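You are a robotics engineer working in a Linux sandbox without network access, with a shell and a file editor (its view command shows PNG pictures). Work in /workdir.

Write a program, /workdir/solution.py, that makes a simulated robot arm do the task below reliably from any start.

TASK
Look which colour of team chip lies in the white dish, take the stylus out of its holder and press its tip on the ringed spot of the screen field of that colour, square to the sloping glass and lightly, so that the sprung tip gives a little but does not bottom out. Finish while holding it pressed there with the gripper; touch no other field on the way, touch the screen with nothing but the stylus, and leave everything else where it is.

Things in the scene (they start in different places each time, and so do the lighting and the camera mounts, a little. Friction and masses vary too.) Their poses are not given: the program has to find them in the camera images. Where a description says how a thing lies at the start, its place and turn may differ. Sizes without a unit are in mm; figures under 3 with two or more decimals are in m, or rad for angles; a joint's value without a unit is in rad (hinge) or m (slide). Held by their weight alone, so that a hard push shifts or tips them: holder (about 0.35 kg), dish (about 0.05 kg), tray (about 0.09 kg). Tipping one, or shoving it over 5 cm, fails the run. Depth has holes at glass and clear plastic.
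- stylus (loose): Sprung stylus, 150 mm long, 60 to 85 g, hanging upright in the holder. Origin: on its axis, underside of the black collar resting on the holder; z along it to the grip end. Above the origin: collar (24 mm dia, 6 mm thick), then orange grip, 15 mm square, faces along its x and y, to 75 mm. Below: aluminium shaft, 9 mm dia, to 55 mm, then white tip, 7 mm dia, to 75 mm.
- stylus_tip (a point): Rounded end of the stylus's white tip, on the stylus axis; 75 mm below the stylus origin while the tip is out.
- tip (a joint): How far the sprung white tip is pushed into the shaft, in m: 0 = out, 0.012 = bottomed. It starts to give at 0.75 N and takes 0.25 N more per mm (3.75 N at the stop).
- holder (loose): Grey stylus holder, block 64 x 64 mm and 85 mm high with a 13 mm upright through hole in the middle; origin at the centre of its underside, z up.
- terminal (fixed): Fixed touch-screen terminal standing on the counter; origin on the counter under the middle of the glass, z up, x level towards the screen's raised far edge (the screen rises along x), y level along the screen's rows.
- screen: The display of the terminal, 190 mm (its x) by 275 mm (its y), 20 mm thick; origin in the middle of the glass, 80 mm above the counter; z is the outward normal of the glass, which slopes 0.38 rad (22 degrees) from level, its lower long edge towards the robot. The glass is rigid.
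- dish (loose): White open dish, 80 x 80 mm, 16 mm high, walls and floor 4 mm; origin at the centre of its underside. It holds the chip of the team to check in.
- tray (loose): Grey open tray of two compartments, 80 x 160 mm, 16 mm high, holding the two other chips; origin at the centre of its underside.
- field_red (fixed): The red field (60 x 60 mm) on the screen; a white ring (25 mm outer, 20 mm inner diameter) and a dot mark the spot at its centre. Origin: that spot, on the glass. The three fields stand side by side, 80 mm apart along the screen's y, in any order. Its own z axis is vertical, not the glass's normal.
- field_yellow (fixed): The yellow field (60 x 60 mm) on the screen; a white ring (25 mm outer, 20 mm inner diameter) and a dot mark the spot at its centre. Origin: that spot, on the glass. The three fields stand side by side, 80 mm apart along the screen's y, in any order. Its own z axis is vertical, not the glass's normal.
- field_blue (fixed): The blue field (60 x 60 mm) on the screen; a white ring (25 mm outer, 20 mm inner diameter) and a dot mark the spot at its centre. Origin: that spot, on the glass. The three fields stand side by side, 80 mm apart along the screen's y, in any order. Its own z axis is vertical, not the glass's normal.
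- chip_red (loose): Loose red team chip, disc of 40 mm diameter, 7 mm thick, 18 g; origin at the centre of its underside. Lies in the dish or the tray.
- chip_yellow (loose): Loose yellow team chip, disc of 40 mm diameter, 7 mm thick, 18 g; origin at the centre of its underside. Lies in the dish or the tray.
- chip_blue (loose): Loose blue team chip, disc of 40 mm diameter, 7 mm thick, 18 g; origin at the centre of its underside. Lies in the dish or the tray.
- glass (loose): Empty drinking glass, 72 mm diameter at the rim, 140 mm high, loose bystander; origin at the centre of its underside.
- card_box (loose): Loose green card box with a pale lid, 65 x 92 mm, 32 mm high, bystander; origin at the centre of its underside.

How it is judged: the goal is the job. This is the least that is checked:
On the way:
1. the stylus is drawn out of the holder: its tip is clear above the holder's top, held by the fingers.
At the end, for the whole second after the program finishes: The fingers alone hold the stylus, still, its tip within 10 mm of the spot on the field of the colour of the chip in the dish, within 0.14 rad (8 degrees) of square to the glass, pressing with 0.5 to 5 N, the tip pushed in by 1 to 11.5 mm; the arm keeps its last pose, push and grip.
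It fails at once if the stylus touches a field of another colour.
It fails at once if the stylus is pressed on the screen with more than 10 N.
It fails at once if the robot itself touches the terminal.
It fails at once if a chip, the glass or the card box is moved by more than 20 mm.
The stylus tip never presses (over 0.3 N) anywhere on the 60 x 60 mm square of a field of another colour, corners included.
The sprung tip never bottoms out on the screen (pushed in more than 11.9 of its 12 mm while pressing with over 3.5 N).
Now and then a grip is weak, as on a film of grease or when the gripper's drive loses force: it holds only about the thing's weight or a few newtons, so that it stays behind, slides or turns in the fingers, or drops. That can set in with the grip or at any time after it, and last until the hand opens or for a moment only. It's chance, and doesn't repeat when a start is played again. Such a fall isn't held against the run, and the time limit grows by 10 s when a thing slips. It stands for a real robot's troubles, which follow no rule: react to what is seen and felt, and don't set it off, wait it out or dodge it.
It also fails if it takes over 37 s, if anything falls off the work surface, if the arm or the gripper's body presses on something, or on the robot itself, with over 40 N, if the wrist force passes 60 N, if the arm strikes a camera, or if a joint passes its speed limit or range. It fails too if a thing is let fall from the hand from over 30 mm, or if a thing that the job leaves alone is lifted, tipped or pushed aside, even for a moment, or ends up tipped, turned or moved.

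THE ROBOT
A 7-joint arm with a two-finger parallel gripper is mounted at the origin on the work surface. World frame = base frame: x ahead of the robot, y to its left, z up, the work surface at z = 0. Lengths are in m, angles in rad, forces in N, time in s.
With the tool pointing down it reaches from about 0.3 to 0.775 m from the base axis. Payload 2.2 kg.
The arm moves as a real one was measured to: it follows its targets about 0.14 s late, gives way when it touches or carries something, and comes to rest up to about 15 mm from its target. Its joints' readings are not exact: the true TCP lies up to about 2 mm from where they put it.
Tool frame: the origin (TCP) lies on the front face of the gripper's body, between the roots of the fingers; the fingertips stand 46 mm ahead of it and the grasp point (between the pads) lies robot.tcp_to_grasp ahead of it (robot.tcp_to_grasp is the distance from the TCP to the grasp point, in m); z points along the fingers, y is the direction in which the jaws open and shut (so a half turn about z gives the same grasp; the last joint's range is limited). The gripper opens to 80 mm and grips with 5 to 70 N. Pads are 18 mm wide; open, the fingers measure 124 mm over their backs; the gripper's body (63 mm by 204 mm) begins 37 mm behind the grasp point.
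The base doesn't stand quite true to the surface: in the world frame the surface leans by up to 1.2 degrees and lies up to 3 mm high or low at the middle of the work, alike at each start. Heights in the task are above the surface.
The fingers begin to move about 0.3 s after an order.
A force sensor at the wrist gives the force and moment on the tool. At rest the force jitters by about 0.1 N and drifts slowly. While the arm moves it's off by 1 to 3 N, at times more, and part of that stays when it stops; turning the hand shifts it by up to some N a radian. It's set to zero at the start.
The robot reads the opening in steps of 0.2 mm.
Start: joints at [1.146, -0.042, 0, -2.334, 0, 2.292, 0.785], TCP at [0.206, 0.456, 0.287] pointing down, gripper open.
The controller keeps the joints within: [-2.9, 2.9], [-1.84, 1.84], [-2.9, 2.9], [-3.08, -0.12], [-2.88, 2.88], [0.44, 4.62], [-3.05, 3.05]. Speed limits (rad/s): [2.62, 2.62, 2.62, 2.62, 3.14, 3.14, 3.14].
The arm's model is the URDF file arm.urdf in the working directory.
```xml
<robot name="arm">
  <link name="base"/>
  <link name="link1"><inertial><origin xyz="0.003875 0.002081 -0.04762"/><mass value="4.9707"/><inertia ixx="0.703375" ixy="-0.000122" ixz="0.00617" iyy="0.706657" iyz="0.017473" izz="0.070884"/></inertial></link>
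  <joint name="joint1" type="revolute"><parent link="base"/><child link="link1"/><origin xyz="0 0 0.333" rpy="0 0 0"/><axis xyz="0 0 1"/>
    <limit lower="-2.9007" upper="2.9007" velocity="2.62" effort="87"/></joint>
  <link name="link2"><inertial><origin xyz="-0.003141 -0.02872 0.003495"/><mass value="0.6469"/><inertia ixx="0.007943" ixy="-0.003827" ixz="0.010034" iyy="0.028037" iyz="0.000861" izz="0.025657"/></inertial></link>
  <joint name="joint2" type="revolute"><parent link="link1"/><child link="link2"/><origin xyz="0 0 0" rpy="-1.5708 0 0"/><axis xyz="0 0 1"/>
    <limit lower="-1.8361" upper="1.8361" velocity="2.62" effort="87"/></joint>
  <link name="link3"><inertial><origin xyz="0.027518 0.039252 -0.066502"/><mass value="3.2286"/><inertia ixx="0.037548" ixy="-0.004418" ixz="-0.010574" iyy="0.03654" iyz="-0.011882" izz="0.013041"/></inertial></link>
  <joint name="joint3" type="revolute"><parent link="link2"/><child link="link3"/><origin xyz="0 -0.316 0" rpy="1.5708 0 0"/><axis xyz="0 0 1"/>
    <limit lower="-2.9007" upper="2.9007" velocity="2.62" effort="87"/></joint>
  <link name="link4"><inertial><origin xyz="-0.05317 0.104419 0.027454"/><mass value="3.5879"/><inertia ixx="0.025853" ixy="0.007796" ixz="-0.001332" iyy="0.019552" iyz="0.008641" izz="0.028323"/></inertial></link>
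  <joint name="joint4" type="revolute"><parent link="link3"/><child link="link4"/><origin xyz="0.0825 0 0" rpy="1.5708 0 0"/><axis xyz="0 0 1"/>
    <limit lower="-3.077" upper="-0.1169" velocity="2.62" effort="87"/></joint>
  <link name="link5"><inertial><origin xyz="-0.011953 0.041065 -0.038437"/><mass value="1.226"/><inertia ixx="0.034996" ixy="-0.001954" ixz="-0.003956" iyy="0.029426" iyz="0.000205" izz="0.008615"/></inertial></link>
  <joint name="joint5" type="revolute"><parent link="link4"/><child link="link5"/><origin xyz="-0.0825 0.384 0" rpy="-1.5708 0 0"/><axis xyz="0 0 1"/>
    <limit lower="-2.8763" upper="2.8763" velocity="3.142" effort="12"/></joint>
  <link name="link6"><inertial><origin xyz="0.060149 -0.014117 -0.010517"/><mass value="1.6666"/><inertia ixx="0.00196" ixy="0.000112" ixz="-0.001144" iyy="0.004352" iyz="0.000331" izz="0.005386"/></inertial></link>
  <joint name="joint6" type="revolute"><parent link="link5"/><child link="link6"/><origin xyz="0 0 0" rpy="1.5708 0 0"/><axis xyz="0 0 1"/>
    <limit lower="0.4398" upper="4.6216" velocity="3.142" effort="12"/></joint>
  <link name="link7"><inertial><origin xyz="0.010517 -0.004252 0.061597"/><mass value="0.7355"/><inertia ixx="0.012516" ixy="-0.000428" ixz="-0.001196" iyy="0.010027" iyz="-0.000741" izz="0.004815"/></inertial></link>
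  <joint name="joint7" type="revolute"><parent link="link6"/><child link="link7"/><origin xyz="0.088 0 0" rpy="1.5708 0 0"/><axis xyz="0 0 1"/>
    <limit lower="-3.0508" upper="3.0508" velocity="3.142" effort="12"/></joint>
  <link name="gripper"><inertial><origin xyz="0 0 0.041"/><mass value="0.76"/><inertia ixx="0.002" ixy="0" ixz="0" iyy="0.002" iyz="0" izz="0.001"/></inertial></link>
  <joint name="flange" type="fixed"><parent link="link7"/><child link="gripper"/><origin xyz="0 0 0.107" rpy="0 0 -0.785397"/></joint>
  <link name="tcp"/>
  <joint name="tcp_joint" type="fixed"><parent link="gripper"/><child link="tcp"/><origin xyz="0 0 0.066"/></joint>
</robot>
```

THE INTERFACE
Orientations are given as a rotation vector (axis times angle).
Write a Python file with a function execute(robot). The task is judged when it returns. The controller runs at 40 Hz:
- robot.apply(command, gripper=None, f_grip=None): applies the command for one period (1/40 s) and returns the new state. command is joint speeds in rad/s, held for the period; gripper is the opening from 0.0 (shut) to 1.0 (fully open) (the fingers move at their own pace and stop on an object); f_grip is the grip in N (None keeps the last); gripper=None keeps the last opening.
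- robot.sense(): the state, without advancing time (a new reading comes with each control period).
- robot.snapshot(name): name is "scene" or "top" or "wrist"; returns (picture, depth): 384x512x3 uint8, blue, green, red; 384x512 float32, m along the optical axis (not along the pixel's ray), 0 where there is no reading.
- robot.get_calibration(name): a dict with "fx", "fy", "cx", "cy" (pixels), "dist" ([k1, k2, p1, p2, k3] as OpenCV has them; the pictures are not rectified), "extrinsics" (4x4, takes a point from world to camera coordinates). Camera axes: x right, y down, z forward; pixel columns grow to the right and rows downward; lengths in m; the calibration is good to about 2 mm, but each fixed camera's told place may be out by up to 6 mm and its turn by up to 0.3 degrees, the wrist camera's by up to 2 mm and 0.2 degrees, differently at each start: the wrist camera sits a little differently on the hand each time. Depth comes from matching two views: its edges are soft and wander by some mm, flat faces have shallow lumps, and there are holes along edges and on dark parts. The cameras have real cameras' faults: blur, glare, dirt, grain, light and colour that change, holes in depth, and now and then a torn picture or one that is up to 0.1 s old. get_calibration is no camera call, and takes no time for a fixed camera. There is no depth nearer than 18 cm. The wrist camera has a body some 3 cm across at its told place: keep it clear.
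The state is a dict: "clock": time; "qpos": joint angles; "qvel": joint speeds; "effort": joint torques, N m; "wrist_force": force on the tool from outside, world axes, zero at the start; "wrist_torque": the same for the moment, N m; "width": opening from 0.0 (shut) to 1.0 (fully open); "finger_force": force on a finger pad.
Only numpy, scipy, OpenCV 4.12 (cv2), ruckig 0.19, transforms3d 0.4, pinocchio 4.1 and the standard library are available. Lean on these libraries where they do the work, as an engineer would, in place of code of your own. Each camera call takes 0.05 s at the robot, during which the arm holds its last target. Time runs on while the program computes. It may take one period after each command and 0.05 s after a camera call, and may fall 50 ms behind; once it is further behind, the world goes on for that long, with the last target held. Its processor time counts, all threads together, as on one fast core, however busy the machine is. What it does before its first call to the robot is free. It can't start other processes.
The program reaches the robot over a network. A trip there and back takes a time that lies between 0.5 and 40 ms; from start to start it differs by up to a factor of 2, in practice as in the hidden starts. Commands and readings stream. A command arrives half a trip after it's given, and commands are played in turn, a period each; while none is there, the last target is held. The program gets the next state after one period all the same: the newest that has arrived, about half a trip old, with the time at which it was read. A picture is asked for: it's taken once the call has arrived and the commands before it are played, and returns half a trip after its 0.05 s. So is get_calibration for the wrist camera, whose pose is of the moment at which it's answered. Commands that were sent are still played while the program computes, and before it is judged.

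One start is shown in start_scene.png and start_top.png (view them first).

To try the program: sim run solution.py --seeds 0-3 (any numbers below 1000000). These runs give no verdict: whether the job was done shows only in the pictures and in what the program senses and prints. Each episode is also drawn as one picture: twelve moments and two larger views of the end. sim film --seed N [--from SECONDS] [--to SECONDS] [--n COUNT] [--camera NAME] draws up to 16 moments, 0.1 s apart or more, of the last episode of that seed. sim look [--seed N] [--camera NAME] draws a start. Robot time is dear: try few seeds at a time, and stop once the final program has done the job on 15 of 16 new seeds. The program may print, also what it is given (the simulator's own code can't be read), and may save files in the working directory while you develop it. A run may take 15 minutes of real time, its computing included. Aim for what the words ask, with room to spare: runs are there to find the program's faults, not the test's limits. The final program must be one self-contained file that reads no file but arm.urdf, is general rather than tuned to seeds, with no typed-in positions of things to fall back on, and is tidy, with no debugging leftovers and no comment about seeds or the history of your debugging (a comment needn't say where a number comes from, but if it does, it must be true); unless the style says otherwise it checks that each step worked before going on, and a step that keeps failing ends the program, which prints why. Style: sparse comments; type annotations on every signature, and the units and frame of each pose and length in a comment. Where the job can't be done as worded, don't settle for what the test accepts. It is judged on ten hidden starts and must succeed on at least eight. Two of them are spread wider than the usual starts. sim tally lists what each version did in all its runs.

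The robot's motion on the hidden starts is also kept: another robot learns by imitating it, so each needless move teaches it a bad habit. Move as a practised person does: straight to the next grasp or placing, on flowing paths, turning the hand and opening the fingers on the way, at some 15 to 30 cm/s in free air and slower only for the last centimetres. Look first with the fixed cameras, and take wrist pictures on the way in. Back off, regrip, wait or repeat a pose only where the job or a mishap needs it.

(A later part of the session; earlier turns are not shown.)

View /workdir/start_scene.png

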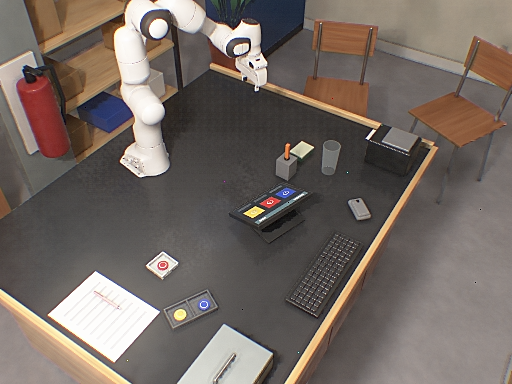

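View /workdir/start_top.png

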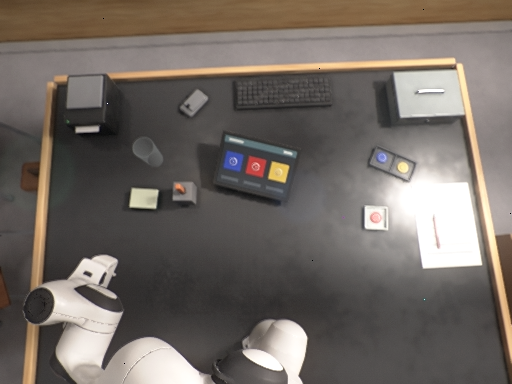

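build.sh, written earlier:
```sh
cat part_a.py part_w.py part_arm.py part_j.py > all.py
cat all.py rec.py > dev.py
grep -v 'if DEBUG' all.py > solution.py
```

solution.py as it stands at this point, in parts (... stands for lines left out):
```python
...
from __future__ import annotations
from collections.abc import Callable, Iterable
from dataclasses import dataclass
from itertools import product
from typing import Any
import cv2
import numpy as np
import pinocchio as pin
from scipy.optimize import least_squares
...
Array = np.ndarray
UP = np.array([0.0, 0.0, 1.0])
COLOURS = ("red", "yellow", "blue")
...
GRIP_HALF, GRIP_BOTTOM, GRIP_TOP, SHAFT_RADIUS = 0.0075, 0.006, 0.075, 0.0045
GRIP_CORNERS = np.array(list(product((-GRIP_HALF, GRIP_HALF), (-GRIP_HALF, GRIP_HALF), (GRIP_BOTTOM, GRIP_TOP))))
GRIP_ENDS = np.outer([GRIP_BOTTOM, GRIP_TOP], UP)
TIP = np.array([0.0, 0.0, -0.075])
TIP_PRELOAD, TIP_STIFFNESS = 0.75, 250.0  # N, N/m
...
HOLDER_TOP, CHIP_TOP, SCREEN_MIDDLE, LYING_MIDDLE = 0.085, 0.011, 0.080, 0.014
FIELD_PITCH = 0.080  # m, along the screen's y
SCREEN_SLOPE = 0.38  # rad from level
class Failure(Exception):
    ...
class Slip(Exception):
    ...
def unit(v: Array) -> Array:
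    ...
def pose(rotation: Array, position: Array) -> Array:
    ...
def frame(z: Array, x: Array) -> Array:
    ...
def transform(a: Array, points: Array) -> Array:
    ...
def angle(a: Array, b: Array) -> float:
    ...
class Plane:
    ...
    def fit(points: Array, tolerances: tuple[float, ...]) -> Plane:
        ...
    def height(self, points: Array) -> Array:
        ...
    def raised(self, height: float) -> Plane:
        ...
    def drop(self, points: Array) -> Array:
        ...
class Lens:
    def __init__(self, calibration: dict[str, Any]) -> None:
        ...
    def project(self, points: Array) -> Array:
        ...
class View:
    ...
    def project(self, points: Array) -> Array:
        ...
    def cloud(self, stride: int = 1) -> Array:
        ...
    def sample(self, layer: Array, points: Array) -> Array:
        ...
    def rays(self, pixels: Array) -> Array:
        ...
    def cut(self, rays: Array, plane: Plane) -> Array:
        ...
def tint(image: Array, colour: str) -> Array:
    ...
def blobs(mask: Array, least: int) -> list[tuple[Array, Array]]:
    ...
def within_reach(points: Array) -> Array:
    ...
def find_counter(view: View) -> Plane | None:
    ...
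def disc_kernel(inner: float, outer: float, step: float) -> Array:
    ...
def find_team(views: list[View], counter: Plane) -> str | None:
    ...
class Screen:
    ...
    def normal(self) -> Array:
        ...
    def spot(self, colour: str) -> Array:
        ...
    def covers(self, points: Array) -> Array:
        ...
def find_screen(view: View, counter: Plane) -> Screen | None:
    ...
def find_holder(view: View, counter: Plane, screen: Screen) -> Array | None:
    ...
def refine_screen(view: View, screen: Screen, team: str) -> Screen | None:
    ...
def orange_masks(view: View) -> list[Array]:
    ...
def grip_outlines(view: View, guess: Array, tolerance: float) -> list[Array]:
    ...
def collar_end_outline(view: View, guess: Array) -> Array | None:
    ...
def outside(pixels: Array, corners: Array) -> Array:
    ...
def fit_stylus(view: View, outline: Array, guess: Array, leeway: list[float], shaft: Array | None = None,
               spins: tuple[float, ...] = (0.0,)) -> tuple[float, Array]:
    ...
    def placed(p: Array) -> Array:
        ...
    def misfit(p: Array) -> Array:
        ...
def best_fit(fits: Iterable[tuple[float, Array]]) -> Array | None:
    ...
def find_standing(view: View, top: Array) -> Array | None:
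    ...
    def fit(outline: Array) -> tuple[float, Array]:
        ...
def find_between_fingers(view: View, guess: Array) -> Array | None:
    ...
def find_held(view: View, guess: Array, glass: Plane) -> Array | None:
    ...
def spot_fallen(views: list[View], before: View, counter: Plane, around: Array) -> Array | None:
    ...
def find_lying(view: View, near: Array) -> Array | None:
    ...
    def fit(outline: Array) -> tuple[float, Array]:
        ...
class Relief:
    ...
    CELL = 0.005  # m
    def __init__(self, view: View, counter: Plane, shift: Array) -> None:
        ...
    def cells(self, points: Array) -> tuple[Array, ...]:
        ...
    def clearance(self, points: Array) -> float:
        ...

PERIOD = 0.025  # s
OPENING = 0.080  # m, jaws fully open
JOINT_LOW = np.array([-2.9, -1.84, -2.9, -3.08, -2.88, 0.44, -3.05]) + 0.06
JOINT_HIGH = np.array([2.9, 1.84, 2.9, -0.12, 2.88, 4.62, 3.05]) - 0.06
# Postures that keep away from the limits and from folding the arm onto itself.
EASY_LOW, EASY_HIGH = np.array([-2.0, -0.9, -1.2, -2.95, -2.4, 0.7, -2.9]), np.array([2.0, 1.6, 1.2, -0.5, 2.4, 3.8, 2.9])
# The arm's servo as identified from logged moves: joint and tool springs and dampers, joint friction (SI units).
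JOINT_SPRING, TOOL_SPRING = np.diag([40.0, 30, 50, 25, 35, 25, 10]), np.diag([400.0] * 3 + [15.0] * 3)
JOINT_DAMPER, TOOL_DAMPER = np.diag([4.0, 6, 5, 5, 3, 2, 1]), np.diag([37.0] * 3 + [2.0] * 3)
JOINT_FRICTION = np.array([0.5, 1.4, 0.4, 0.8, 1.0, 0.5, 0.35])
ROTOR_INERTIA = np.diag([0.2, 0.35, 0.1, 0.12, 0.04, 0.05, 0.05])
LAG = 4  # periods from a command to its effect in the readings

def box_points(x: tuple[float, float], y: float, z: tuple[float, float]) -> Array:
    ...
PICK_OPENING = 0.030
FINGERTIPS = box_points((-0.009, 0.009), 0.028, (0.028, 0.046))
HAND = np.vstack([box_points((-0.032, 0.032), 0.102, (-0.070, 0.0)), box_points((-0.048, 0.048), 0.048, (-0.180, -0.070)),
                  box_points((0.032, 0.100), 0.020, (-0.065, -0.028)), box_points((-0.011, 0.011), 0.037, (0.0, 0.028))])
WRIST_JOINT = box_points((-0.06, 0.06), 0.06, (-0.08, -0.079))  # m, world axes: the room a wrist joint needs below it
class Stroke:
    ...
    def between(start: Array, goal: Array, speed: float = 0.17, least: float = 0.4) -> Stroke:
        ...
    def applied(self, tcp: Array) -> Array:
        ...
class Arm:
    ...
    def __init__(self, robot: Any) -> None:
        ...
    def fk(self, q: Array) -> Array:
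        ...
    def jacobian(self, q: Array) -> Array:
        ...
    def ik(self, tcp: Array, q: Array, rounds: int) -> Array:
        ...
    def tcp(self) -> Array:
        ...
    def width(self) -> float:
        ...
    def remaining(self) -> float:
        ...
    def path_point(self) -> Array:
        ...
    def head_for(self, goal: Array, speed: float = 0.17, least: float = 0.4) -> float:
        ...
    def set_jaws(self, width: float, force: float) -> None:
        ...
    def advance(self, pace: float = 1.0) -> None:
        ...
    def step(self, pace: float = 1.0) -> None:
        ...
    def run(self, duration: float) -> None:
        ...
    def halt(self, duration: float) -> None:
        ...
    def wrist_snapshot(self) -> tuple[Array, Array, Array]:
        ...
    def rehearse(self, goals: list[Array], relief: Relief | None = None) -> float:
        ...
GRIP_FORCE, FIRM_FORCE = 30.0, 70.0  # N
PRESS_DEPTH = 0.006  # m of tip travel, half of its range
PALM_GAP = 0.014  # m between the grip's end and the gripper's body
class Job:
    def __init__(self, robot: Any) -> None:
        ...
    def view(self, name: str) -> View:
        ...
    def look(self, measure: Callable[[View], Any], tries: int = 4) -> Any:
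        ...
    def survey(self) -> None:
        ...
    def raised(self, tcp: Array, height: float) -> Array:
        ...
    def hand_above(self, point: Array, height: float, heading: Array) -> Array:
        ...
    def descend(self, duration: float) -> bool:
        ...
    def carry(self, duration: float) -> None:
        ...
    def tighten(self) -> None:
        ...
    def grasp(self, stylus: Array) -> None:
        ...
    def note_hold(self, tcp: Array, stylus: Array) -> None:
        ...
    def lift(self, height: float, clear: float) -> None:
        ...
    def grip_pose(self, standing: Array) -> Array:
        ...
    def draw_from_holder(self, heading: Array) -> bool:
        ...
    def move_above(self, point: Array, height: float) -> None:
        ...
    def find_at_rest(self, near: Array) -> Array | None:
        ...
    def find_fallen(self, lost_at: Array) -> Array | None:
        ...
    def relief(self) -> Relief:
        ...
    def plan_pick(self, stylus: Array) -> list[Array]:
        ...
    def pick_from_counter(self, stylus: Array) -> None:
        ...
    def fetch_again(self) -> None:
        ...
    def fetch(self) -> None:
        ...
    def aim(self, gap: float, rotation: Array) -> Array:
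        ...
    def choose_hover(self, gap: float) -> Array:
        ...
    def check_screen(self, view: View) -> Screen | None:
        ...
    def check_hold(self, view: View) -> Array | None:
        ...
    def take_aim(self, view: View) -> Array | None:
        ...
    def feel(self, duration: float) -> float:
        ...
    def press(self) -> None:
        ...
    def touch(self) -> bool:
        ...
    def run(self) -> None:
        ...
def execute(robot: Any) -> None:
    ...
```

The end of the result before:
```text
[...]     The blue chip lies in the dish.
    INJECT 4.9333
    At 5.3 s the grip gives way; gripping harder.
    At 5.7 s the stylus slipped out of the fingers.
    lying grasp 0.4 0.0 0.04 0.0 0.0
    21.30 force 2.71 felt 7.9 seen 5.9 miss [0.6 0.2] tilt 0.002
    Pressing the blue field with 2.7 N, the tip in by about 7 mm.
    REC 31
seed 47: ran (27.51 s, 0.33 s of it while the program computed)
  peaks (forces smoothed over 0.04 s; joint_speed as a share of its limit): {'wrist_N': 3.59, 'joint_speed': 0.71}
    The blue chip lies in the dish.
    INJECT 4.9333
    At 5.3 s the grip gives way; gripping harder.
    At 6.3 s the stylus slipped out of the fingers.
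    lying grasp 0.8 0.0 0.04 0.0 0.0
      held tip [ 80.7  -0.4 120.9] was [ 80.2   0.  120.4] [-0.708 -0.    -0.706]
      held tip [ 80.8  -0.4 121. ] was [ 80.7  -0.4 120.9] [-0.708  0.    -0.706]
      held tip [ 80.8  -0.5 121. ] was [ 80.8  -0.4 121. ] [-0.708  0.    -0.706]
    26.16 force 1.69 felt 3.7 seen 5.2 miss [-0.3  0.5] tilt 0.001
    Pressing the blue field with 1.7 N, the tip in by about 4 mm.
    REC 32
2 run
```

```bash
cd /workdir; python3 - <<'E'
import pickle,cv2,numpy as np,glob,os
R=[]
for k in (31,26):
    P=pickle.load(open(f'data/r{k}.pkl','rb'))['pics'];R.append(np.hstack([((P[i][1][0]/255)**.6*255).astype('u1') for i in (-6,-3,-1)]))
F=[cv2.imread(max(glob.glob(f'pics/film*_{s}.png'),key=os.path.getmtime))[675:,:600] for s in (45,46,47)]
R.append(np.hstack([cv2.resize(f,(512,384)) for f in F]))
cv2.imwrite('pics/b.png',np.vstack(R))
E
```

View /workdir/pics/b.png

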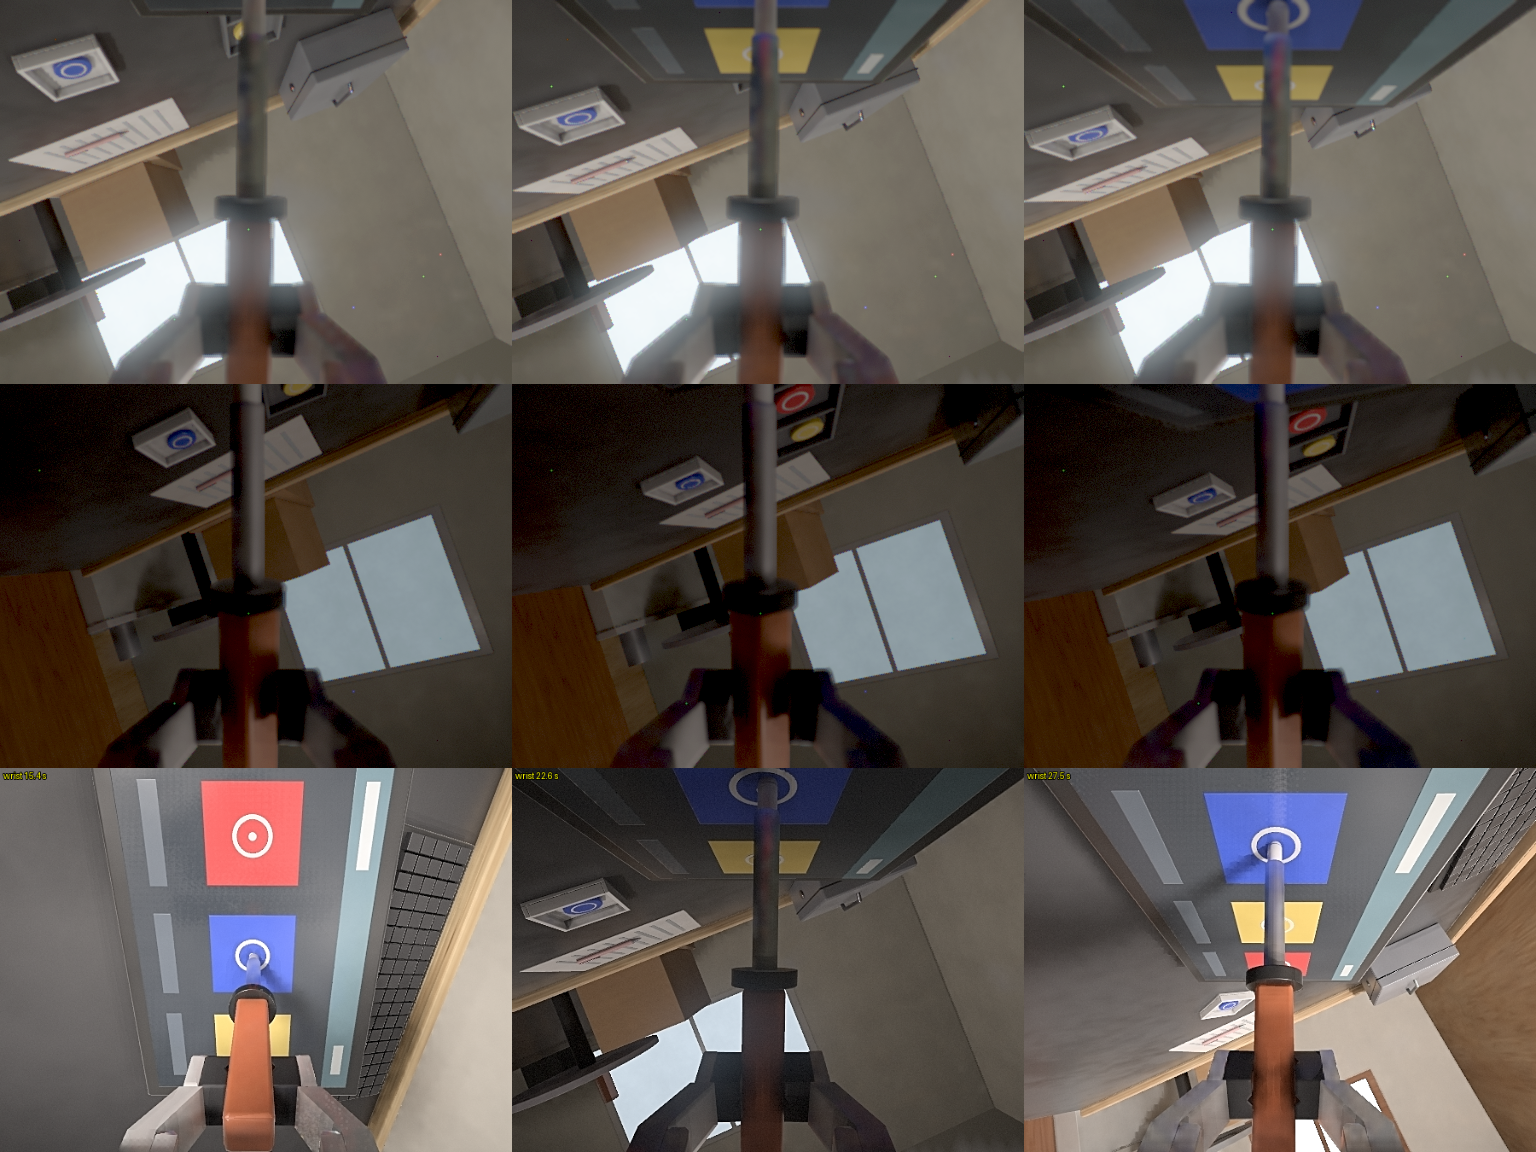

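```bash
cd /workdir; sed -i "s/# The arm's servo as identified from logged moves: joint and tool springs and dampers, joint friction (SI units)./# Model of the arm's servo in SI units: springs and dampers at the joints and at the tool, joint friction./" part_arm.py; sh build.sh
cat > t5.py <<'E'
import solution as S,numpy as np
from solution import *
class R:
    def sense(s): return dict(qpos=np.array([1.146,-.042,0,-2.334,0,2.292,.785]),clock=0)
rng=np.random.default_rng(0);bad=0;M=[]
for i in range(150):
    J=Job.__new__(Job);a=J.arm=Arm(R());J.counter=Plane(np.zeros(3),UP);J.team='red'
    h=np.array([rng.uniform(.3,.66),rng.uniform(.05,.45),.085]);yaw=rng.uniform(-.6,.6);u=np.array([np.cos(yaw),np.sin(yaw),0])
    if np.hypot(*h[:2])>.76: continue
    J.screen=Screen(pose(frame(np.cos(.38)*UP-np.sin(.38)*u,u),[rng.uniform(.42,.73),rng.uniform(-.28,.1),.08]),dict(red=rng.choice([-.08,0,.08])))
    sp=[];er=[]
    def run(T):
        for _ in range(round(T/.025)):
            a.advance();sp.append(np.abs(a.planned[-1]-a.planned[-2]).max()*40);er.append(np.abs(a.fk(a.planned[-1])-a.path_point()).max())
    run(.86*a.head_for(J.hand_above(h,.165,a.goal[:3,0]+J.screen.pose[:3,1])))
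    st=pose(pin.exp3(rng.uniform(0,2)*UP),h);run(a.head_for(J.grip_pose(st),.07));J.note_hold(a.goal,st);run(.52*a.head_for(J.raised(a.goal,.15),.12))
    run(.86*a.head_for(J.choose_hover(.075)));run(a.head_for(J.aim(.011,a.goal[:3,:3]),.065));n=len(sp);run(a.head_for(J.aim(-.008,a.goal[:3,:3]),.014))
    M.append([max(sp),max(sp[n:]),max(er),np.minimum(a.planned[-1]-JOINT_LOW,JOINT_HIGH-a.planned[-1]).min()])
    if max(sp)>1.5 or max(er)>.002 or max(sp[n:])>.4: print(h.round(2),J.screen.spot('red').round(2),round(yaw,2),np.round(M[-1],3),a.planned[-1].round(2))
print(len(M),np.max(M,0),np.min(M,0))
E
OMP_NUM_THREADS=1 python3 t5.py; sed -n '/^def refine_screen/,/^GRIP_FORCE/p' solution.py; awk 'length>125' solution.py | wc -l; python3 -m pyflakes solution.py
```

```text
[0.31 0.1  0.08] [ 0.64 -0.12  0.08] 0.2 [1.8   0.092 0.009 0.825] [ 0.31  0.31 -0.52 -2.2   0.76  2.72 -1.82]
[0.43 0.09 0.08] [ 0.71 -0.11  0.08] 0.15 [1.800e+00 6.600e-02 1.000e-03 1.046e+00] [ 0.12  0.44 -0.3  -1.97  0.57  2.7  -1.56]
[0.45 0.3  0.08] [ 0.67 -0.04  0.08] 0.59 [1.523 0.063 0.    0.949] [ 0.16  0.35 -0.29 -2.06  0.69  2.6  -2.04]
[0.47 0.14 0.08] [ 0.71 -0.18  0.08] 0.36 [1.8   0.059 0.014 1.045] [-0.03  0.5  -0.3  -1.84  0.67  2.53 -1.95]
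[0.62 0.14 0.08] [0.54 0.01 0.08] -0.45 [1.634 0.084 0.    0.471] [ 0.24  0.02 -0.2  -2.55 -0.64  2.85  0.29]
[0.62 0.08 0.08] [0.64 0.1  0.08] 0.25 [1.8   0.074 0.004 0.76 ] [ 0.35  0.26 -0.18 -2.26  0.29  2.89 -1.11]
[0.3  0.35 0.08] [ 0.5  -0.09  0.08] 0.42 [1.51  0.243 0.    0.342] [ 0.81 -0.17 -1.06 -2.68  0.37  2.88 -1.81]
[0.6  0.22 0.08] [ 0.68 -0.02  0.08] 0.58 [1.671 0.063 0.    0.967] [ 0.05  0.36 -0.13 -2.05  0.6   2.64 -1.93]
[0.51 0.1  0.08] [0.63 0.03 0.08] 0.52 [1.8   0.083 0.064 0.773] [ 0.37  0.25 -0.35 -2.25  0.69  2.74 -1.86]
[0.66 0.19 0.08] [0.57 0.08 0.08] -0.39 [1.59  0.078 0.    0.585] [ 0.46  0.11 -0.29 -2.44 -0.56  2.81  0.29]
[0.31 0.13 0.08] [0.47 0.04 0.08] 0.53 [1.8   0.192 0.004 0.201] [ 0.83 -0.26 -0.86 -2.82  0.05  2.97 -1.41]
[0.44 0.24 0.08] [0.6  0.11 0.08] 0.39 [1.8   0.117 0.007 0.638] [ 0.53  0.17 -0.33 -2.38  0.5   2.89 -1.42]
[0.65 0.28 0.08] [ 0.72 -0.05  0.08] 0.58 [1.539 0.059 0.    1.098] [-0.09  0.47 -0.05 -1.86  0.51  2.57 -1.89]
[0.39 0.05 0.08] [0.48 0.09 0.08] -0.02 [1.732 0.108 0.    0.23 ] [ 0.21 -0.15 -0.07 -2.79 -0.51  3.   -0.13]
[0.54 0.08 0.08] [0.65 0.02 0.08] 0.1 [1.748 0.075 0.    0.744] [ 0.29  0.25 -0.24 -2.28  0.29  2.89 -1.08]
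[0.33 0.18 0.08] [0.57 0.06 0.08] 0.51 [1.8   0.241 0.069 0.551] [ 0.84  0.1  -0.72 -2.47  0.73  2.83 -1.84]
[0.34 0.15 0.08] [ 0.59 -0.02  0.08] 0.37 [1.80e+00 1.84e-01 1.00e-03 6.18e-01] [ 0.64  0.16 -0.67 -2.4   0.76  2.8  -1.85]
[0.65 0.22 0.08] [0.39 0.07 0.08] 0.4 [1.264 0.151 0.065 0.   ] [ 0.44 -0.45 -0.49 -3.02 -0.34  3.   -0.9 ]
[0.31 0.44 0.08] [0.46 0.04 0.08] 0.38 [1.678 0.146 0.    0.139] [ 0.58 -0.26 -0.58 -2.88  0.02  3.02 -1.19]
[0.52 0.06 0.08] [ 0.51 -0.07  0.08] -0.47 [1.669 0.097 0.    0.336] [-0.05 -0.07 -0.12 -2.68 -0.62  2.94  0.09]
[0.42 0.21 0.08] [0.56 0.06 0.08] 0.44 [1.8   0.292 0.048 0.495] [ 0.83  0.06 -0.71 -2.52  0.66  2.88 -1.71]
[0.62 0.2  0.08] [ 0.58 -0.25  0.08] 0.41 [1.64  0.064 0.    0.717] [-0.11  0.28 -0.39 -2.16  0.75  2.54 -2.27]
[0.41 0.22 0.08] [ 0.53 -0.11  0.08] 0.08 [1.161 0.426 0.    0.413] [ 0.7  -0.   -0.87 -2.61  0.5   2.95 -1.53]
147 [1.8        0.42621103 0.068927   1.21181774] [5.68177291e-01 5.01430850e-02 8.92168817e-08 0.00000000e+00]
def refine_screen(view: View, screen: Screen, team: str) -> Screen | None:
    """The screen moved onto the glass seen in depth, and along it onto the rings seen in the picture."""
    points = view.cloud(3).reshape(-1, 3)
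    local = (points - screen.pose[:3, 3]) @ screen.pose[:3, :3]
    points = points[(np.abs(local) < [0.070, 0.115, 0.025]).all(axis=1)]
    if len(points) < 300:
        return None
    glass = Plane.fit(points, (0.006, 0.003, 0.003))
    if angle(glass.normal, screen.normal) > 0.08:
        return None
    rotation, middle = frame(glass.normal, screen.pose[:3, 0]), glass.drop(screen.pose[:3, 3])
    step, reach, half = 0.001, 26, 17  # m; search range and template size in steps
    across = np.dstack(np.mgrid[-reach - half:reach + half + 1, -reach - half:reach + half + 1]) * step
    radius = np.linalg.norm(across[reach:-reach, reach:-reach], axis=2)
    ring = cv2.GaussianBlur((np.abs(radius - 0.01125) < 0.00125).astype(np.float32), (5, 5), 0)
    pale = view.image.min(axis=2).astype(np.float32)
    matches = {}
    for colour, offset in screen.offsets.items():
        patch = view.sample(pale, middle + (across + [0.0, offset]) @ rotation[:, :2].T)
        matches[colour] = np.maximum(cv2.matchTemplate(patch, ring, cv2.TM_CCOEFF_NORMED), 0)
    score = sum(match ** 2 * (2.0 if colour == team else 1.0) for colour, match in matches.items())
    index = np.unravel_index(np.argmax(score), score.shape)
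    if max(match[index] for match in matches.values()) < 0.5:
        return None
    return Screen(pose(rotation, middle + rotation[:, :2] @ (np.array(index) - reach) * step), screen.offsets)


def orange_masks(view: View) -> list[Array]:
    """Pixels of the grip's colour, which shadow turns red and overexposure yellow; from a strict to a lax reading."""
    b, g, r = cv2.split(cv2.GaussianBlur(view.image, (3, 3), 0).astype(np.float32))
    warmth = r - b
    hue = r - g > np.maximum(0.36 * warmth, 5.5)
    clipped = (r > 245) & (warmth > 50) & (r - g > 4)
    crisp = warmth > 0.5 * cv2.dilate(warmth, np.ones((5, 5)))
    masks = []
    for saturation, floor in ((0.3, 36), (0.3, 16), (0.3, 0), (0.07, 10)):
        mask = (clipped | (hue & (warmth > np.maximum(4 + saturation * r, floor)))).astype(np.uint8)
        mask = cv2.morphologyEx(mask & (cv2.erode(mask, np.ones((7, 7))) | crisp), cv2.MORPH_OPEN, np.ones((3, 3)))
        masks.append(cv2.morphologyEx(mask, cv2.MORPH_CLOSE, np.ones((5, 5))))
    return masks


def grip_outlines(view: View, guess: Array, tolerance: float) -> list[Array]:
    """Pixel outlines of orange patches within a tolerance (m) of a stylus pose (world), the most grip-like first."""
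    corners = transform(guess, GRIP_CORNERS)
    pixels = view.project(corners).astype(np.float32)
    expected = cv2.contourArea(cv2.convexHull(pixels))
    reach = tolerance * view.lens.focal[0] / np.linalg.norm(corners.mean(axis=0) - view.camera[:3, 3])
    found = []
    for orange in orange_masks(view):
        for contour in cv2.findContours(orange, cv2.RETR_EXTERNAL, cv2.CHAIN_APPROX_NONE)[0]:
            area = cv2.contourArea(contour)
            if 0.45 < area / expected < 2.5 and np.linalg.norm(contour[:, 0].mean(axis=0) - pixels.mean(axis=0)) < reach:
                solidity = area / cv2.contourArea(cv2.convexHull(contour))
                found.append((min(area / expected, 1.2 * expected / area, 1.0) * solidity ** 3, contour[:, 0]))
    return [outline for _, outline in sorted(found, key=lambda item: -item[0])[:3]]


def collar_end_outline(view: View, guess: Array) -> Array | None:
    """Outline pixels of the grip's collar end, for a stylus near a pose (world) with its x face to the camera."""
    z, y = np.mgrid[-45:56, -26:27] * 0.001
    face = np.dstack([np.full_like(z, GRIP_HALF), y, z])
    rows, columns = np.mgrid[-7:11, -12:13]
    middle, flanks = np.abs(columns) <= 5, np.abs(columns) >= 10
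    parts = (((rows > 0) & middle, 1.0), ((rows > 0) & flanks, -0.7), ((rows < 0) & middle, -1.0))
    kernel = sum(sign * part / part.sum() for part, sign in parts)
    seen, most = transform(guess, face), -np.inf
    for mask, doubt in zip(orange_masks(view), (0.0, 0.02, 0.04, 0.2)):
        match = cv2.filter2D(view.sample(mask.astype(np.float32), seen), -1, kernel, anchor=(12, 7))
        score = np.where(match > 0.6, match - doubt - 15 * np.abs(z - GRIP_BOTTOM), -np.inf)
        if score.max() > most:
            most, orange, end = score.max(), mask, face[np.unravel_index(np.argmax(score), z.shape)]
    if most == -np.inf:
        return None
    pixels = np.vstack(cv2.findContours(orange, cv2.RETR_LIST, cv2.CHAIN_APPROX_NONE)[0])[:, 0]
    on_face = view.cut(view.rays(pixels), Plane(transform(guess, end), guess[:3, 0]))
    local = (on_face - transform(guess, end)) @ guess[:3, :3]
    pixels = pixels[(np.abs(local[:, 1]) < 0.0125) & (local[:, 2] > -0.005) & (local[:, 2] < 0.016)]
    return pixels if len(pixels) > 30 else None


def outside(pixels: Array, corners: Array) -> Array:
    """Signed distance of pixels from the convex hull of corners, in pixels."""
    hull = corners[cv2.convexHull(corners.astype(np.float32), returnPoints=False)[:, 0]]
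    edges = np.roll(hull, -1, axis=0) - hull
    normals = edges[:, ::-1] * [1, -1] / np.linalg.norm(edges, axis=1, keepdims=True)
    return (pixels @ normals.T - (hull * normals).sum(axis=1)).max(axis=1)


def fit_stylus(view: View, outline: Array, guess: Array, leeway: list[float], shaft: Array | None = None,
               spins: tuple[float, ...] = (0.0,)) -> tuple[float, Array]:
    """Error (pixels) and pose (world) of the stylus fitted to the grip's outline and to points (m, world) on the shaft.

    leeway says how far the pose may be from the guess: shifts (m) along and turns about the stylus's
    x, y and z at the middle of the grip. spins are turns about its axis to start from.
    """
    spread, outline = np.array(leeway), outline[::len(outline) // 80 + 1]
    shaft = np.zeros((0, 3)) if shaft is None else shaft[::len(shaft) // 40 + 1]
    free, pivot = spread > 0, np.array([0.0, 0.0, 0.045])

    def placed(p: Array) -> Array:
        change = np.zeros(6)
        change[free] = p[:-1] * spread[free]
        turn = pin.exp3(change[3:])
        return guess @ pose(turn, change[:3] + pivot - turn @ pivot)

    def misfit(p: Array) -> Array:
        stylus = placed(p)
        edge = outside(outline, view.project(transform(stylus, GRIP_CORNERS))) - p[-1]
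        surface = np.linalg.norm((shaft - stylus[:3, 3]) @ stylus[:3, :2], axis=1) - SHAFT_RADIUS
        return np.r_[np.arcsinh(edge), np.arcsinh(surface / 0.001), 3 * p[:-1], 2 * (p[-1] + 0.5)]

    best, p = None, np.zeros(free.sum() + 1)
    for spin in spins:
        start = p.copy()
        if spin:
            start[-2] = spin / spread[5]
        fit = least_squares(misfit, start, max_nfev=20, ftol=2e-3)
        if best is None or fit.cost < best.cost:
            best, p = fit, fit.x
    error = np.sinh(np.quantile(np.abs(best.fun[:len(outline)]), 0.6))
    return max(error, abs(p[-1]) - 1.5), placed(p)


def best_fit(fits: Iterable[tuple[float, Array]]) -> Array | None:
    """The first good stylus pose (world) among fits, else the best passable one."""
    best, least = None, 2.0
    for error, stylus in fits:
        if error < least:
            best, least = stylus, error
        if least < 1.0:
            break
    return best


def find_standing(view: View, top: Array) -> Array | None:
    """Pose (world) of the stylus that hangs in the holder, whose top is near a point (m, world)."""
    counter = find_counter(view)
    if counter is None:
        return None
    level, seat = frame(counter.normal, view.camera[:3, 0]), counter.raised(HOLDER_TOP)

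    def fit(outline: Array) -> tuple[float, Array]:
        middle = view.cut(view.rays(outline).mean(axis=0), seat.raised(0.048))
        return fit_stylus(view, outline, pose(level, seat.drop(middle)), [0.02, 0.02, 0, 0, 0, 3.0], spins=(0.0, 0.52, -0.52))

    return best_fit(map(fit, grip_outlines(view, pose(level, seat.drop(top)), 0.040)))


def find_between_fingers(view: View, guess: Array) -> Array | None:
    """Pose (world) of the hanging stylus from close by, given a guessed pose (world) with its x face to the camera."""
    counter = find_counter(view)
    if counter is None:
        return None
    guess = pose(frame(counter.normal, guess[:3, 0]), counter.raised(HOLDER_TOP).drop(guess[:3, 3]))
    outline = collar_end_outline(view, guess)
    return None if outline is None else best_fit([fit_stylus(view, outline, guess, [0.02, 0.02, 0, 0, 0, 0.15])])


def find_held(view: View, guess: Array, glass: Plane) -> Array | None:
    """Pose (world) of the stylus in the fingers, where it can only have slid and turned flat on the pads."""
    outline = collar_end_outline(view, guess)
    if outline is None:
        return None
    points = view.cloud()[(view.depth > 0) & (view.depth < 0.27)]
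    error, stylus = fit_stylus(view, outline, guess, [0, 0.004, 0.02, 0, 0, 0.1])
    local = (points - stylus[:3, 3]) @ stylus[:3, :3]
    on_shaft = (np.abs(local + [0, 0, 0.032]) < [0.035, 0.0025, 0.024]).all(axis=1) & (glass.height(points) > 0.006)
    if on_shaft.sum() >= 15:
        error, stylus = fit_stylus(view, outline, guess, [0.002, 0.004, 0.02, 0, 0.15, 0.1], points[on_shaft])
    return best_fit([(error, stylus)])


def spot_fallen(views: list[View], before: View, counter: Plane, around: Array) -> Array | None:
    """Middle (m, world) of a grip-sized orange patch on the counter, around a point (m, world), that was not there before."""
    low = ~(counter.height(before.cloud()) > 0.06)
    known = cv2.dilate((orange_masks(before)[1] & low).astype(np.float32), np.ones((9, 9)))
    best, most = None, 0.0003
    for view in views:
        height = np.nan_to_num(counter.height(view.cloud()))
        for patch in blobs(orange_masks(view)[0], 12):
            middle = view.cut(view.lens.rays[patch].mean(axis=0), counter.raised(LYING_MIDDLE))
            area = len(patch[0]) * (np.linalg.norm(middle - view.camera[:3, 3]) / view.lens.focal[0]) ** 2  # m^2
            if (most < area < 0.003 and within_reach(middle) and np.linalg.norm(middle - around) < 0.35
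                    and abs(np.median(height[patch])) < 0.055 and before.sample(known, middle[None, None]).item() < 0.5):
                best, most = middle, area
    return best


def find_lying(view: View, near: Array) -> Array | None:
    """Pose (world) of the stylus that lies on the counter with its grip near a point (m, world)."""
    counter = find_counter(view)
    if counter is None:
        return None
    points = view.cloud().reshape(-1, 3)
    points = points[np.abs(counter.height(points) - 0.021) < 0.014]

    def fit(outline: Array) -> tuple[float, Array]:
        edge = view.cut(view.rays(outline), counter.raised(LYING_MIDDLE))
        middle = edge.mean(axis=0)
        along = np.linalg.svd(edge - middle)[2][0]
        ways = []
        for axis in (along, -along):
            guess = pose(frame(axis, counter.normal), middle - (GRIP_BOTTOM + GRIP_TOP) / 2 * axis)
            local = (points - guess[:3, 3]) @ guess[:3, :3]
            aside = np.where(np.abs(local[:, 2] + 0.032) < 0.020, np.abs(local[:, 1]), np.inf)
            ways.append((np.sum(aside < 0.003) - np.sum(np.abs(aside - 0.014) < 0.0015), guess, points[aside < 0.003]))
        ridge, guess, shaft = max(ways, key=lambda way: way[0])
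        if ridge < 15:
            return np.inf, guess
        return fit_stylus(view, outline, guess, [0.003, 0.01, 0.01, 0.2, 0.1, 3.0], shaft, (0.0, 0.78))

    across = view.camera[:3, 0]
    return best_fit(map(fit, grip_outlines(view, pose(frame(across, UP), near - 0.04 * across), 0.06)))


class Relief:
    """Heights of the things on the counter, widened by a margin; depth holes count as the drinking glass."""
    CELL = 0.005  # m

    def __init__(self, view: View, counter: Plane, shift: Array) -> None:
        """shift (m, world) makes up for the error in the camera's told pose."""
        self.counter = Plane(counter.point + shift, counter.normal)
        self.heights = np.zeros((400, 400), np.float32)
        cloud = view.cloud() + shift
        height = self.counter.height(cloud)
        solid = cv2.morphologyEx(((height > 0.014) & (height < 0.20)).astype(np.uint8), cv2.MORPH_OPEN, np.ones((3, 3))) > 0
        np.maximum.at(self.heights, self.cells(cloud[solid]), height[solid])
        holes = cv2.morphologyEx((view.depth == 0).astype(np.uint8), cv2.MORPH_OPEN, np.ones((13, 13)))
        for patch in blobs(holes, 250):
            if not (height[patch[0].min():patch[0].max(), patch[1].min():patch[1].max()] > 0.20).any():
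                foot = view.cut(view.lens.rays[patch], counter.raised(0.07)) + shift
                self.heights[self.cells(foot)] = 0.14
        self.heights = cv2.dilate(self.heights + 0.005 * (self.heights > 0), np.ones((3, 3)))

    def cells(self, points: Array) -> tuple[Array, ...]:
        return tuple(np.clip(points[:, :2] / self.CELL + 200, 0, 399).astype(int).T)

    def clearance(self, points: Array) -> float:
        """Least height (m) of points (m, world) above whatever is under them."""
        return float((self.counter.height(points) - self.heights[self.cells(points)]).min())


PERIOD = 0.025  # s
OPENING = 0.080  # m, jaws fully open
JOINT_LOW = np.array([-2.9, -1.84, -2.9, -3.08, -2.88, 0.44, -3.05]) + 0.06
JOINT_HIGH = np.array([2.9, 1.84, 2.9, -0.12, 2.88, 4.62, 3.05]) - 0.06
# Postures that keep away from the limits and from folding the arm onto itself.
EASY_LOW, EASY_HIGH = np.array([-2.0, -0.9, -1.2, -2.95, -2.4, 0.7, -2.9]), np.array([2.0, 1.6, 1.2, -0.5, 2.4, 3.8, 2.9])
# Model of the arm's servo in SI units: springs and dampers at the joints and at the tool, joint friction.
JOINT_SPRING, TOOL_SPRING = np.diag([40.0, 30, 50, 25, 35, 25, 10]), np.diag([400.0] * 3 + [15.0] * 3)
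JOINT_DAMPER, TOOL_DAMPER = np.diag([4.0, 6, 5, 5, 3, 2, 1]), np.diag([37.0] * 3 + [2.0] * 3)
JOINT_FRICTION = np.array([0.5, 1.4, 0.4, 0.8, 1.0, 0.5, 0.35])
ROTOR_INERTIA = np.diag([0.2, 0.35, 0.1, 0.12, 0.04, 0.05, 0.05])
LAG = 4  # periods from a command to its effect in the readings


def box_points(x: tuple[float, float], y: float, z: tuple[float, float]) -> Array:
    """Points on the faces of a box (m) that reaches y to either side."""
    points = np.array(list(product(*(np.linspace(low, high, int((high - low) / 0.012) + 2) for low, high in (x, (-y, y), z)))))
    return points[((points == points.min(axis=0)) | (points == points.max(axis=0))).any(axis=1)]


# m, tool frame: the gripper's body, the flange, the camera, and the fingertips and fingers at PICK_OPENING.
PICK_OPENING = 0.030
FINGERTIPS = box_points((-0.009, 0.009), 0.028, (0.028, 0.046))
HAND = np.vstack([box_points((-0.032, 0.032), 0.102, (-0.070, 0.0)), box_points((-0.048, 0.048), 0.048, (-0.180, -0.070)),
                  box_points((0.032, 0.100), 0.020, (-0.065, -0.028)), box_points((-0.011, 0.011), 0.037, (0.0, 0.028))])
WRIST_JOINT = box_points((-0.06, 0.06), 0.06, (-0.08, -0.079))  # m, world axes: the room a wrist joint needs below it


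@dataclass
class Stroke:
    """A minimum-jerk change of the TCP pose. Strokes that overlap in time add up to one flowing path."""
    shift: Array  # m, world
    turn: Array  # rotation vector, world
    duration: float
    elapsed: float = 0.0

    @staticmethod
    def between(start: Array, goal: Array, speed: float = 0.17, least: float = 0.4) -> Stroke:
        """Stroke between TCP poses (world) at a mean speed (m/s), lasting at least so long."""
        shift, turn = goal[:3, 3] - start[:3, 3], pin.log3(goal[:3, :3] @ start[:3, :3].T)
        return Stroke(shift, turn, max(np.linalg.norm(shift) / speed, np.linalg.norm(turn) / 0.8, least))

    def applied(self, tcp: Array) -> Array:
        u = min(self.elapsed / self.duration, 1.0)
        share = u ** 3 * (10 - 15 * u + 6 * u * u)
        return pose(pin.exp3(share * self.turn) @ tcp[:3, :3], tcp[:3, 3] + share * self.shift)


class Arm:
    """Follows strokes with the TCP, making up for the servo's lag and friction."""

    def __init__(self, robot: Any) -> None:
        self.model = pin.buildModelFromUrdf("arm.urdf")
        self.data, self.tcp_id = self.model.createData(), self.model.getFrameId("tcp")
        self.robot = robot
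        self.state = robot.sense()
        self.target = np.array(self.state["qpos"], float)
        self.planned = [self.target.copy()] * (LAG + 1)
        self.trim, self.lead = np.zeros(7), np.zeros(7)
        self.anchor = self.fk(self.target)  # TCP pose after the finished strokes, world
        self.goal = self.anchor.copy()  # TCP pose after all strokes, world
        self.strokes: list[Stroke] = []
        self.jaws: dict[str, float] = {}

    def fk(self, q: Array) -> Array:
        pin.framesForwardKinematics(self.model, self.data, q)
        return self.data.oMf[self.tcp_id].homogeneous.copy()

    def jacobian(self, q: Array) -> Array:
        return pin.computeFrameJacobian(self.model, self.data, q, self.tcp_id, pin.LOCAL_WORLD_ALIGNED)

    def ik(self, tcp: Array, q: Array, rounds: int) -> Array:
        """Joint angles near q for a TCP pose (world); the arm's two roll joints are used sparingly."""
        ease = np.array([1.0, 1.0, 0.4, 1.0, 0.4, 1.0, 1.0])
        for _ in range(rounds):
            now, jac = self.fk(q), self.jacobian(q)
            error = np.r_[tcp[:3, 3] - now[:3, 3], pin.log3(tcp[:3, :3] @ now[:3, :3].T)]
            change = ease * (jac.T @ np.linalg.solve(jac * ease @ jac.T + 1e-4 * np.eye(6), error))
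            q = np.clip(q + change / max(np.abs(change).max() / 0.4, 1.0), JOINT_LOW, JOINT_HIGH)
        return q

    @property
    def tcp(self) -> Array:
        """Measured TCP pose, world."""
        return self.fk(self.state["qpos"])

    @property
    def width(self) -> float:
        """Measured opening, m."""
        return self.state["width"] * OPENING

    @property
    def remaining(self) -> float:
        return max((stroke.duration - stroke.elapsed for stroke in self.strokes), default=0.0)

    def path_point(self) -> Array:
        """TCP pose (world) that the strokes have reached."""
        tcp = self.anchor
        for stroke in self.strokes:
            tcp = stroke.applied(tcp)
        return tcp

    def head_for(self, goal: Array, speed: float = 0.17, least: float = 0.4) -> float:
        """Add a stroke to a TCP pose (world) at a mean speed (m/s), and return its duration."""
        self.strokes.append(Stroke.between(self.goal, goal, speed, least))
        self.goal = goal.copy()
        return self.strokes[-1].duration

    def set_jaws(self, width: float, force: float) -> None:
        """Order an opening (m) and a grip force (N) with the next command."""
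        self.jaws = {"gripper": width / OPENING, "f_grip": force}

    def advance(self, pace: float = 1.0) -> None:
        for stroke in self.strokes:
            stroke.elapsed += pace * PERIOD
        while self.strokes and self.strokes[0].elapsed >= self.strokes[0].duration:
            self.anchor = self.strokes.pop(0).applied(self.anchor)
        last = self.planned[-1]
        change = self.ik(self.path_point(), last, 2) - last
        self.planned = self.planned[1:] + [last + change / max(np.abs(change).max() / (1.8 * PERIOD), 1.0)]

    def step(self, pace: float = 1.0) -> None:
        self.advance(pace)
        before, last, q = self.planned[-3:]
        speed, acceleration, jac = (q - last) / PERIOD, (q - 2 * last + before) / PERIOD ** 2, self.jacobian(q)
        torque = ((JOINT_DAMPER + jac.T @ TOOL_DAMPER @ jac) @ speed + JOINT_FRICTION * np.tanh(speed / 0.008)
                  + (pin.crba(self.model, self.data, q) + ROTOR_INERTIA) @ np.clip(acceleration, -4.0, 4.0))
        error = self.planned[0] - self.state["qpos"]
        self.trim = np.clip(self.trim + 3.0 * PERIOD * error, -0.05, 0.05)
        self.lead += 0.5 * (np.linalg.solve(JOINT_SPRING + jac.T @ TOOL_SPRING @ jac, torque) + 0.7 * error - self.lead)
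        wanted = np.clip(q + self.lead + self.trim, JOINT_LOW - 0.03, JOINT_HIGH + 0.03)
        command = np.clip((wanted - self.target) / PERIOD, -2.0, 2.0)
        self.target += command * PERIOD
        self.state = self.robot.apply(command, **self.jaws)
        self.jaws = {}

    def run(self, duration: float) -> None:
        for _ in range(round(duration / PERIOD)):
            self.step()

    def halt(self, duration: float) -> None:
        """Slow down along the path and drop the rest of it."""
        for pace in np.linspace(1.0, 0.0, round(duration / PERIOD) + 1)[1:]:
            self.step(pace)
        self.anchor, self.strokes = self.path_point(), []
        self.goal = self.anchor.copy()

    def wrist_snapshot(self) -> tuple[Array, Array, Array]:
        """Picture, depth and the TCP pose (world) at the moment they were taken."""
        before = self.state
        image, depth = self.robot.snapshot("wrist")
        self.state = self.robot.sense()
        gap = max(self.state["clock"] - before["clock"], 0.05)
        for _ in range(min(round(gap / PERIOD), 2)):
            self.advance()
        return image, depth, self.fk(self.state["qpos"] + 0.05 / gap * (before["qpos"] - self.state["qpos"]))

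    def rehearse(self, goals: list[Array], relief: Relief | None = None) -> float:
        """Joint travel of strokes through TCP poses (world); infinite if awkward, out of reach or not clear."""
        q, start, travel = self.ik(self.goal, self.planned[-1], 6), self.goal, 0.0
        for goal in goals:
            stroke = Stroke.between(start, goal)
            for moment in (0.25, 0.35, 0.45, 0.55, 0.65, 0.75, 1.0):
                stroke.elapsed = moment * stroke.duration
                tcp = stroke.applied(start)
                reached = self.ik(tcp, q, 3)
                travel, q = travel + np.linalg.norm(reached - q), reached
                if np.abs(self.fk(q) - tcp).max() > 0.01 or (q < EASY_LOW).any() or (q > EASY_HIGH).any():
                    return np.inf
                wrist = [self.data.oMi[joint].translation + WRIST_JOINT for joint in (6, 7)]
                if relief is not None and relief.clearance(np.vstack([transform(tcp, HAND), *wrist])) < 0:
                    return np.inf
            start = goal
        return travel


GRIP_FORCE, FIRM_FORCE = 30.0, 70.0  # N
4
```

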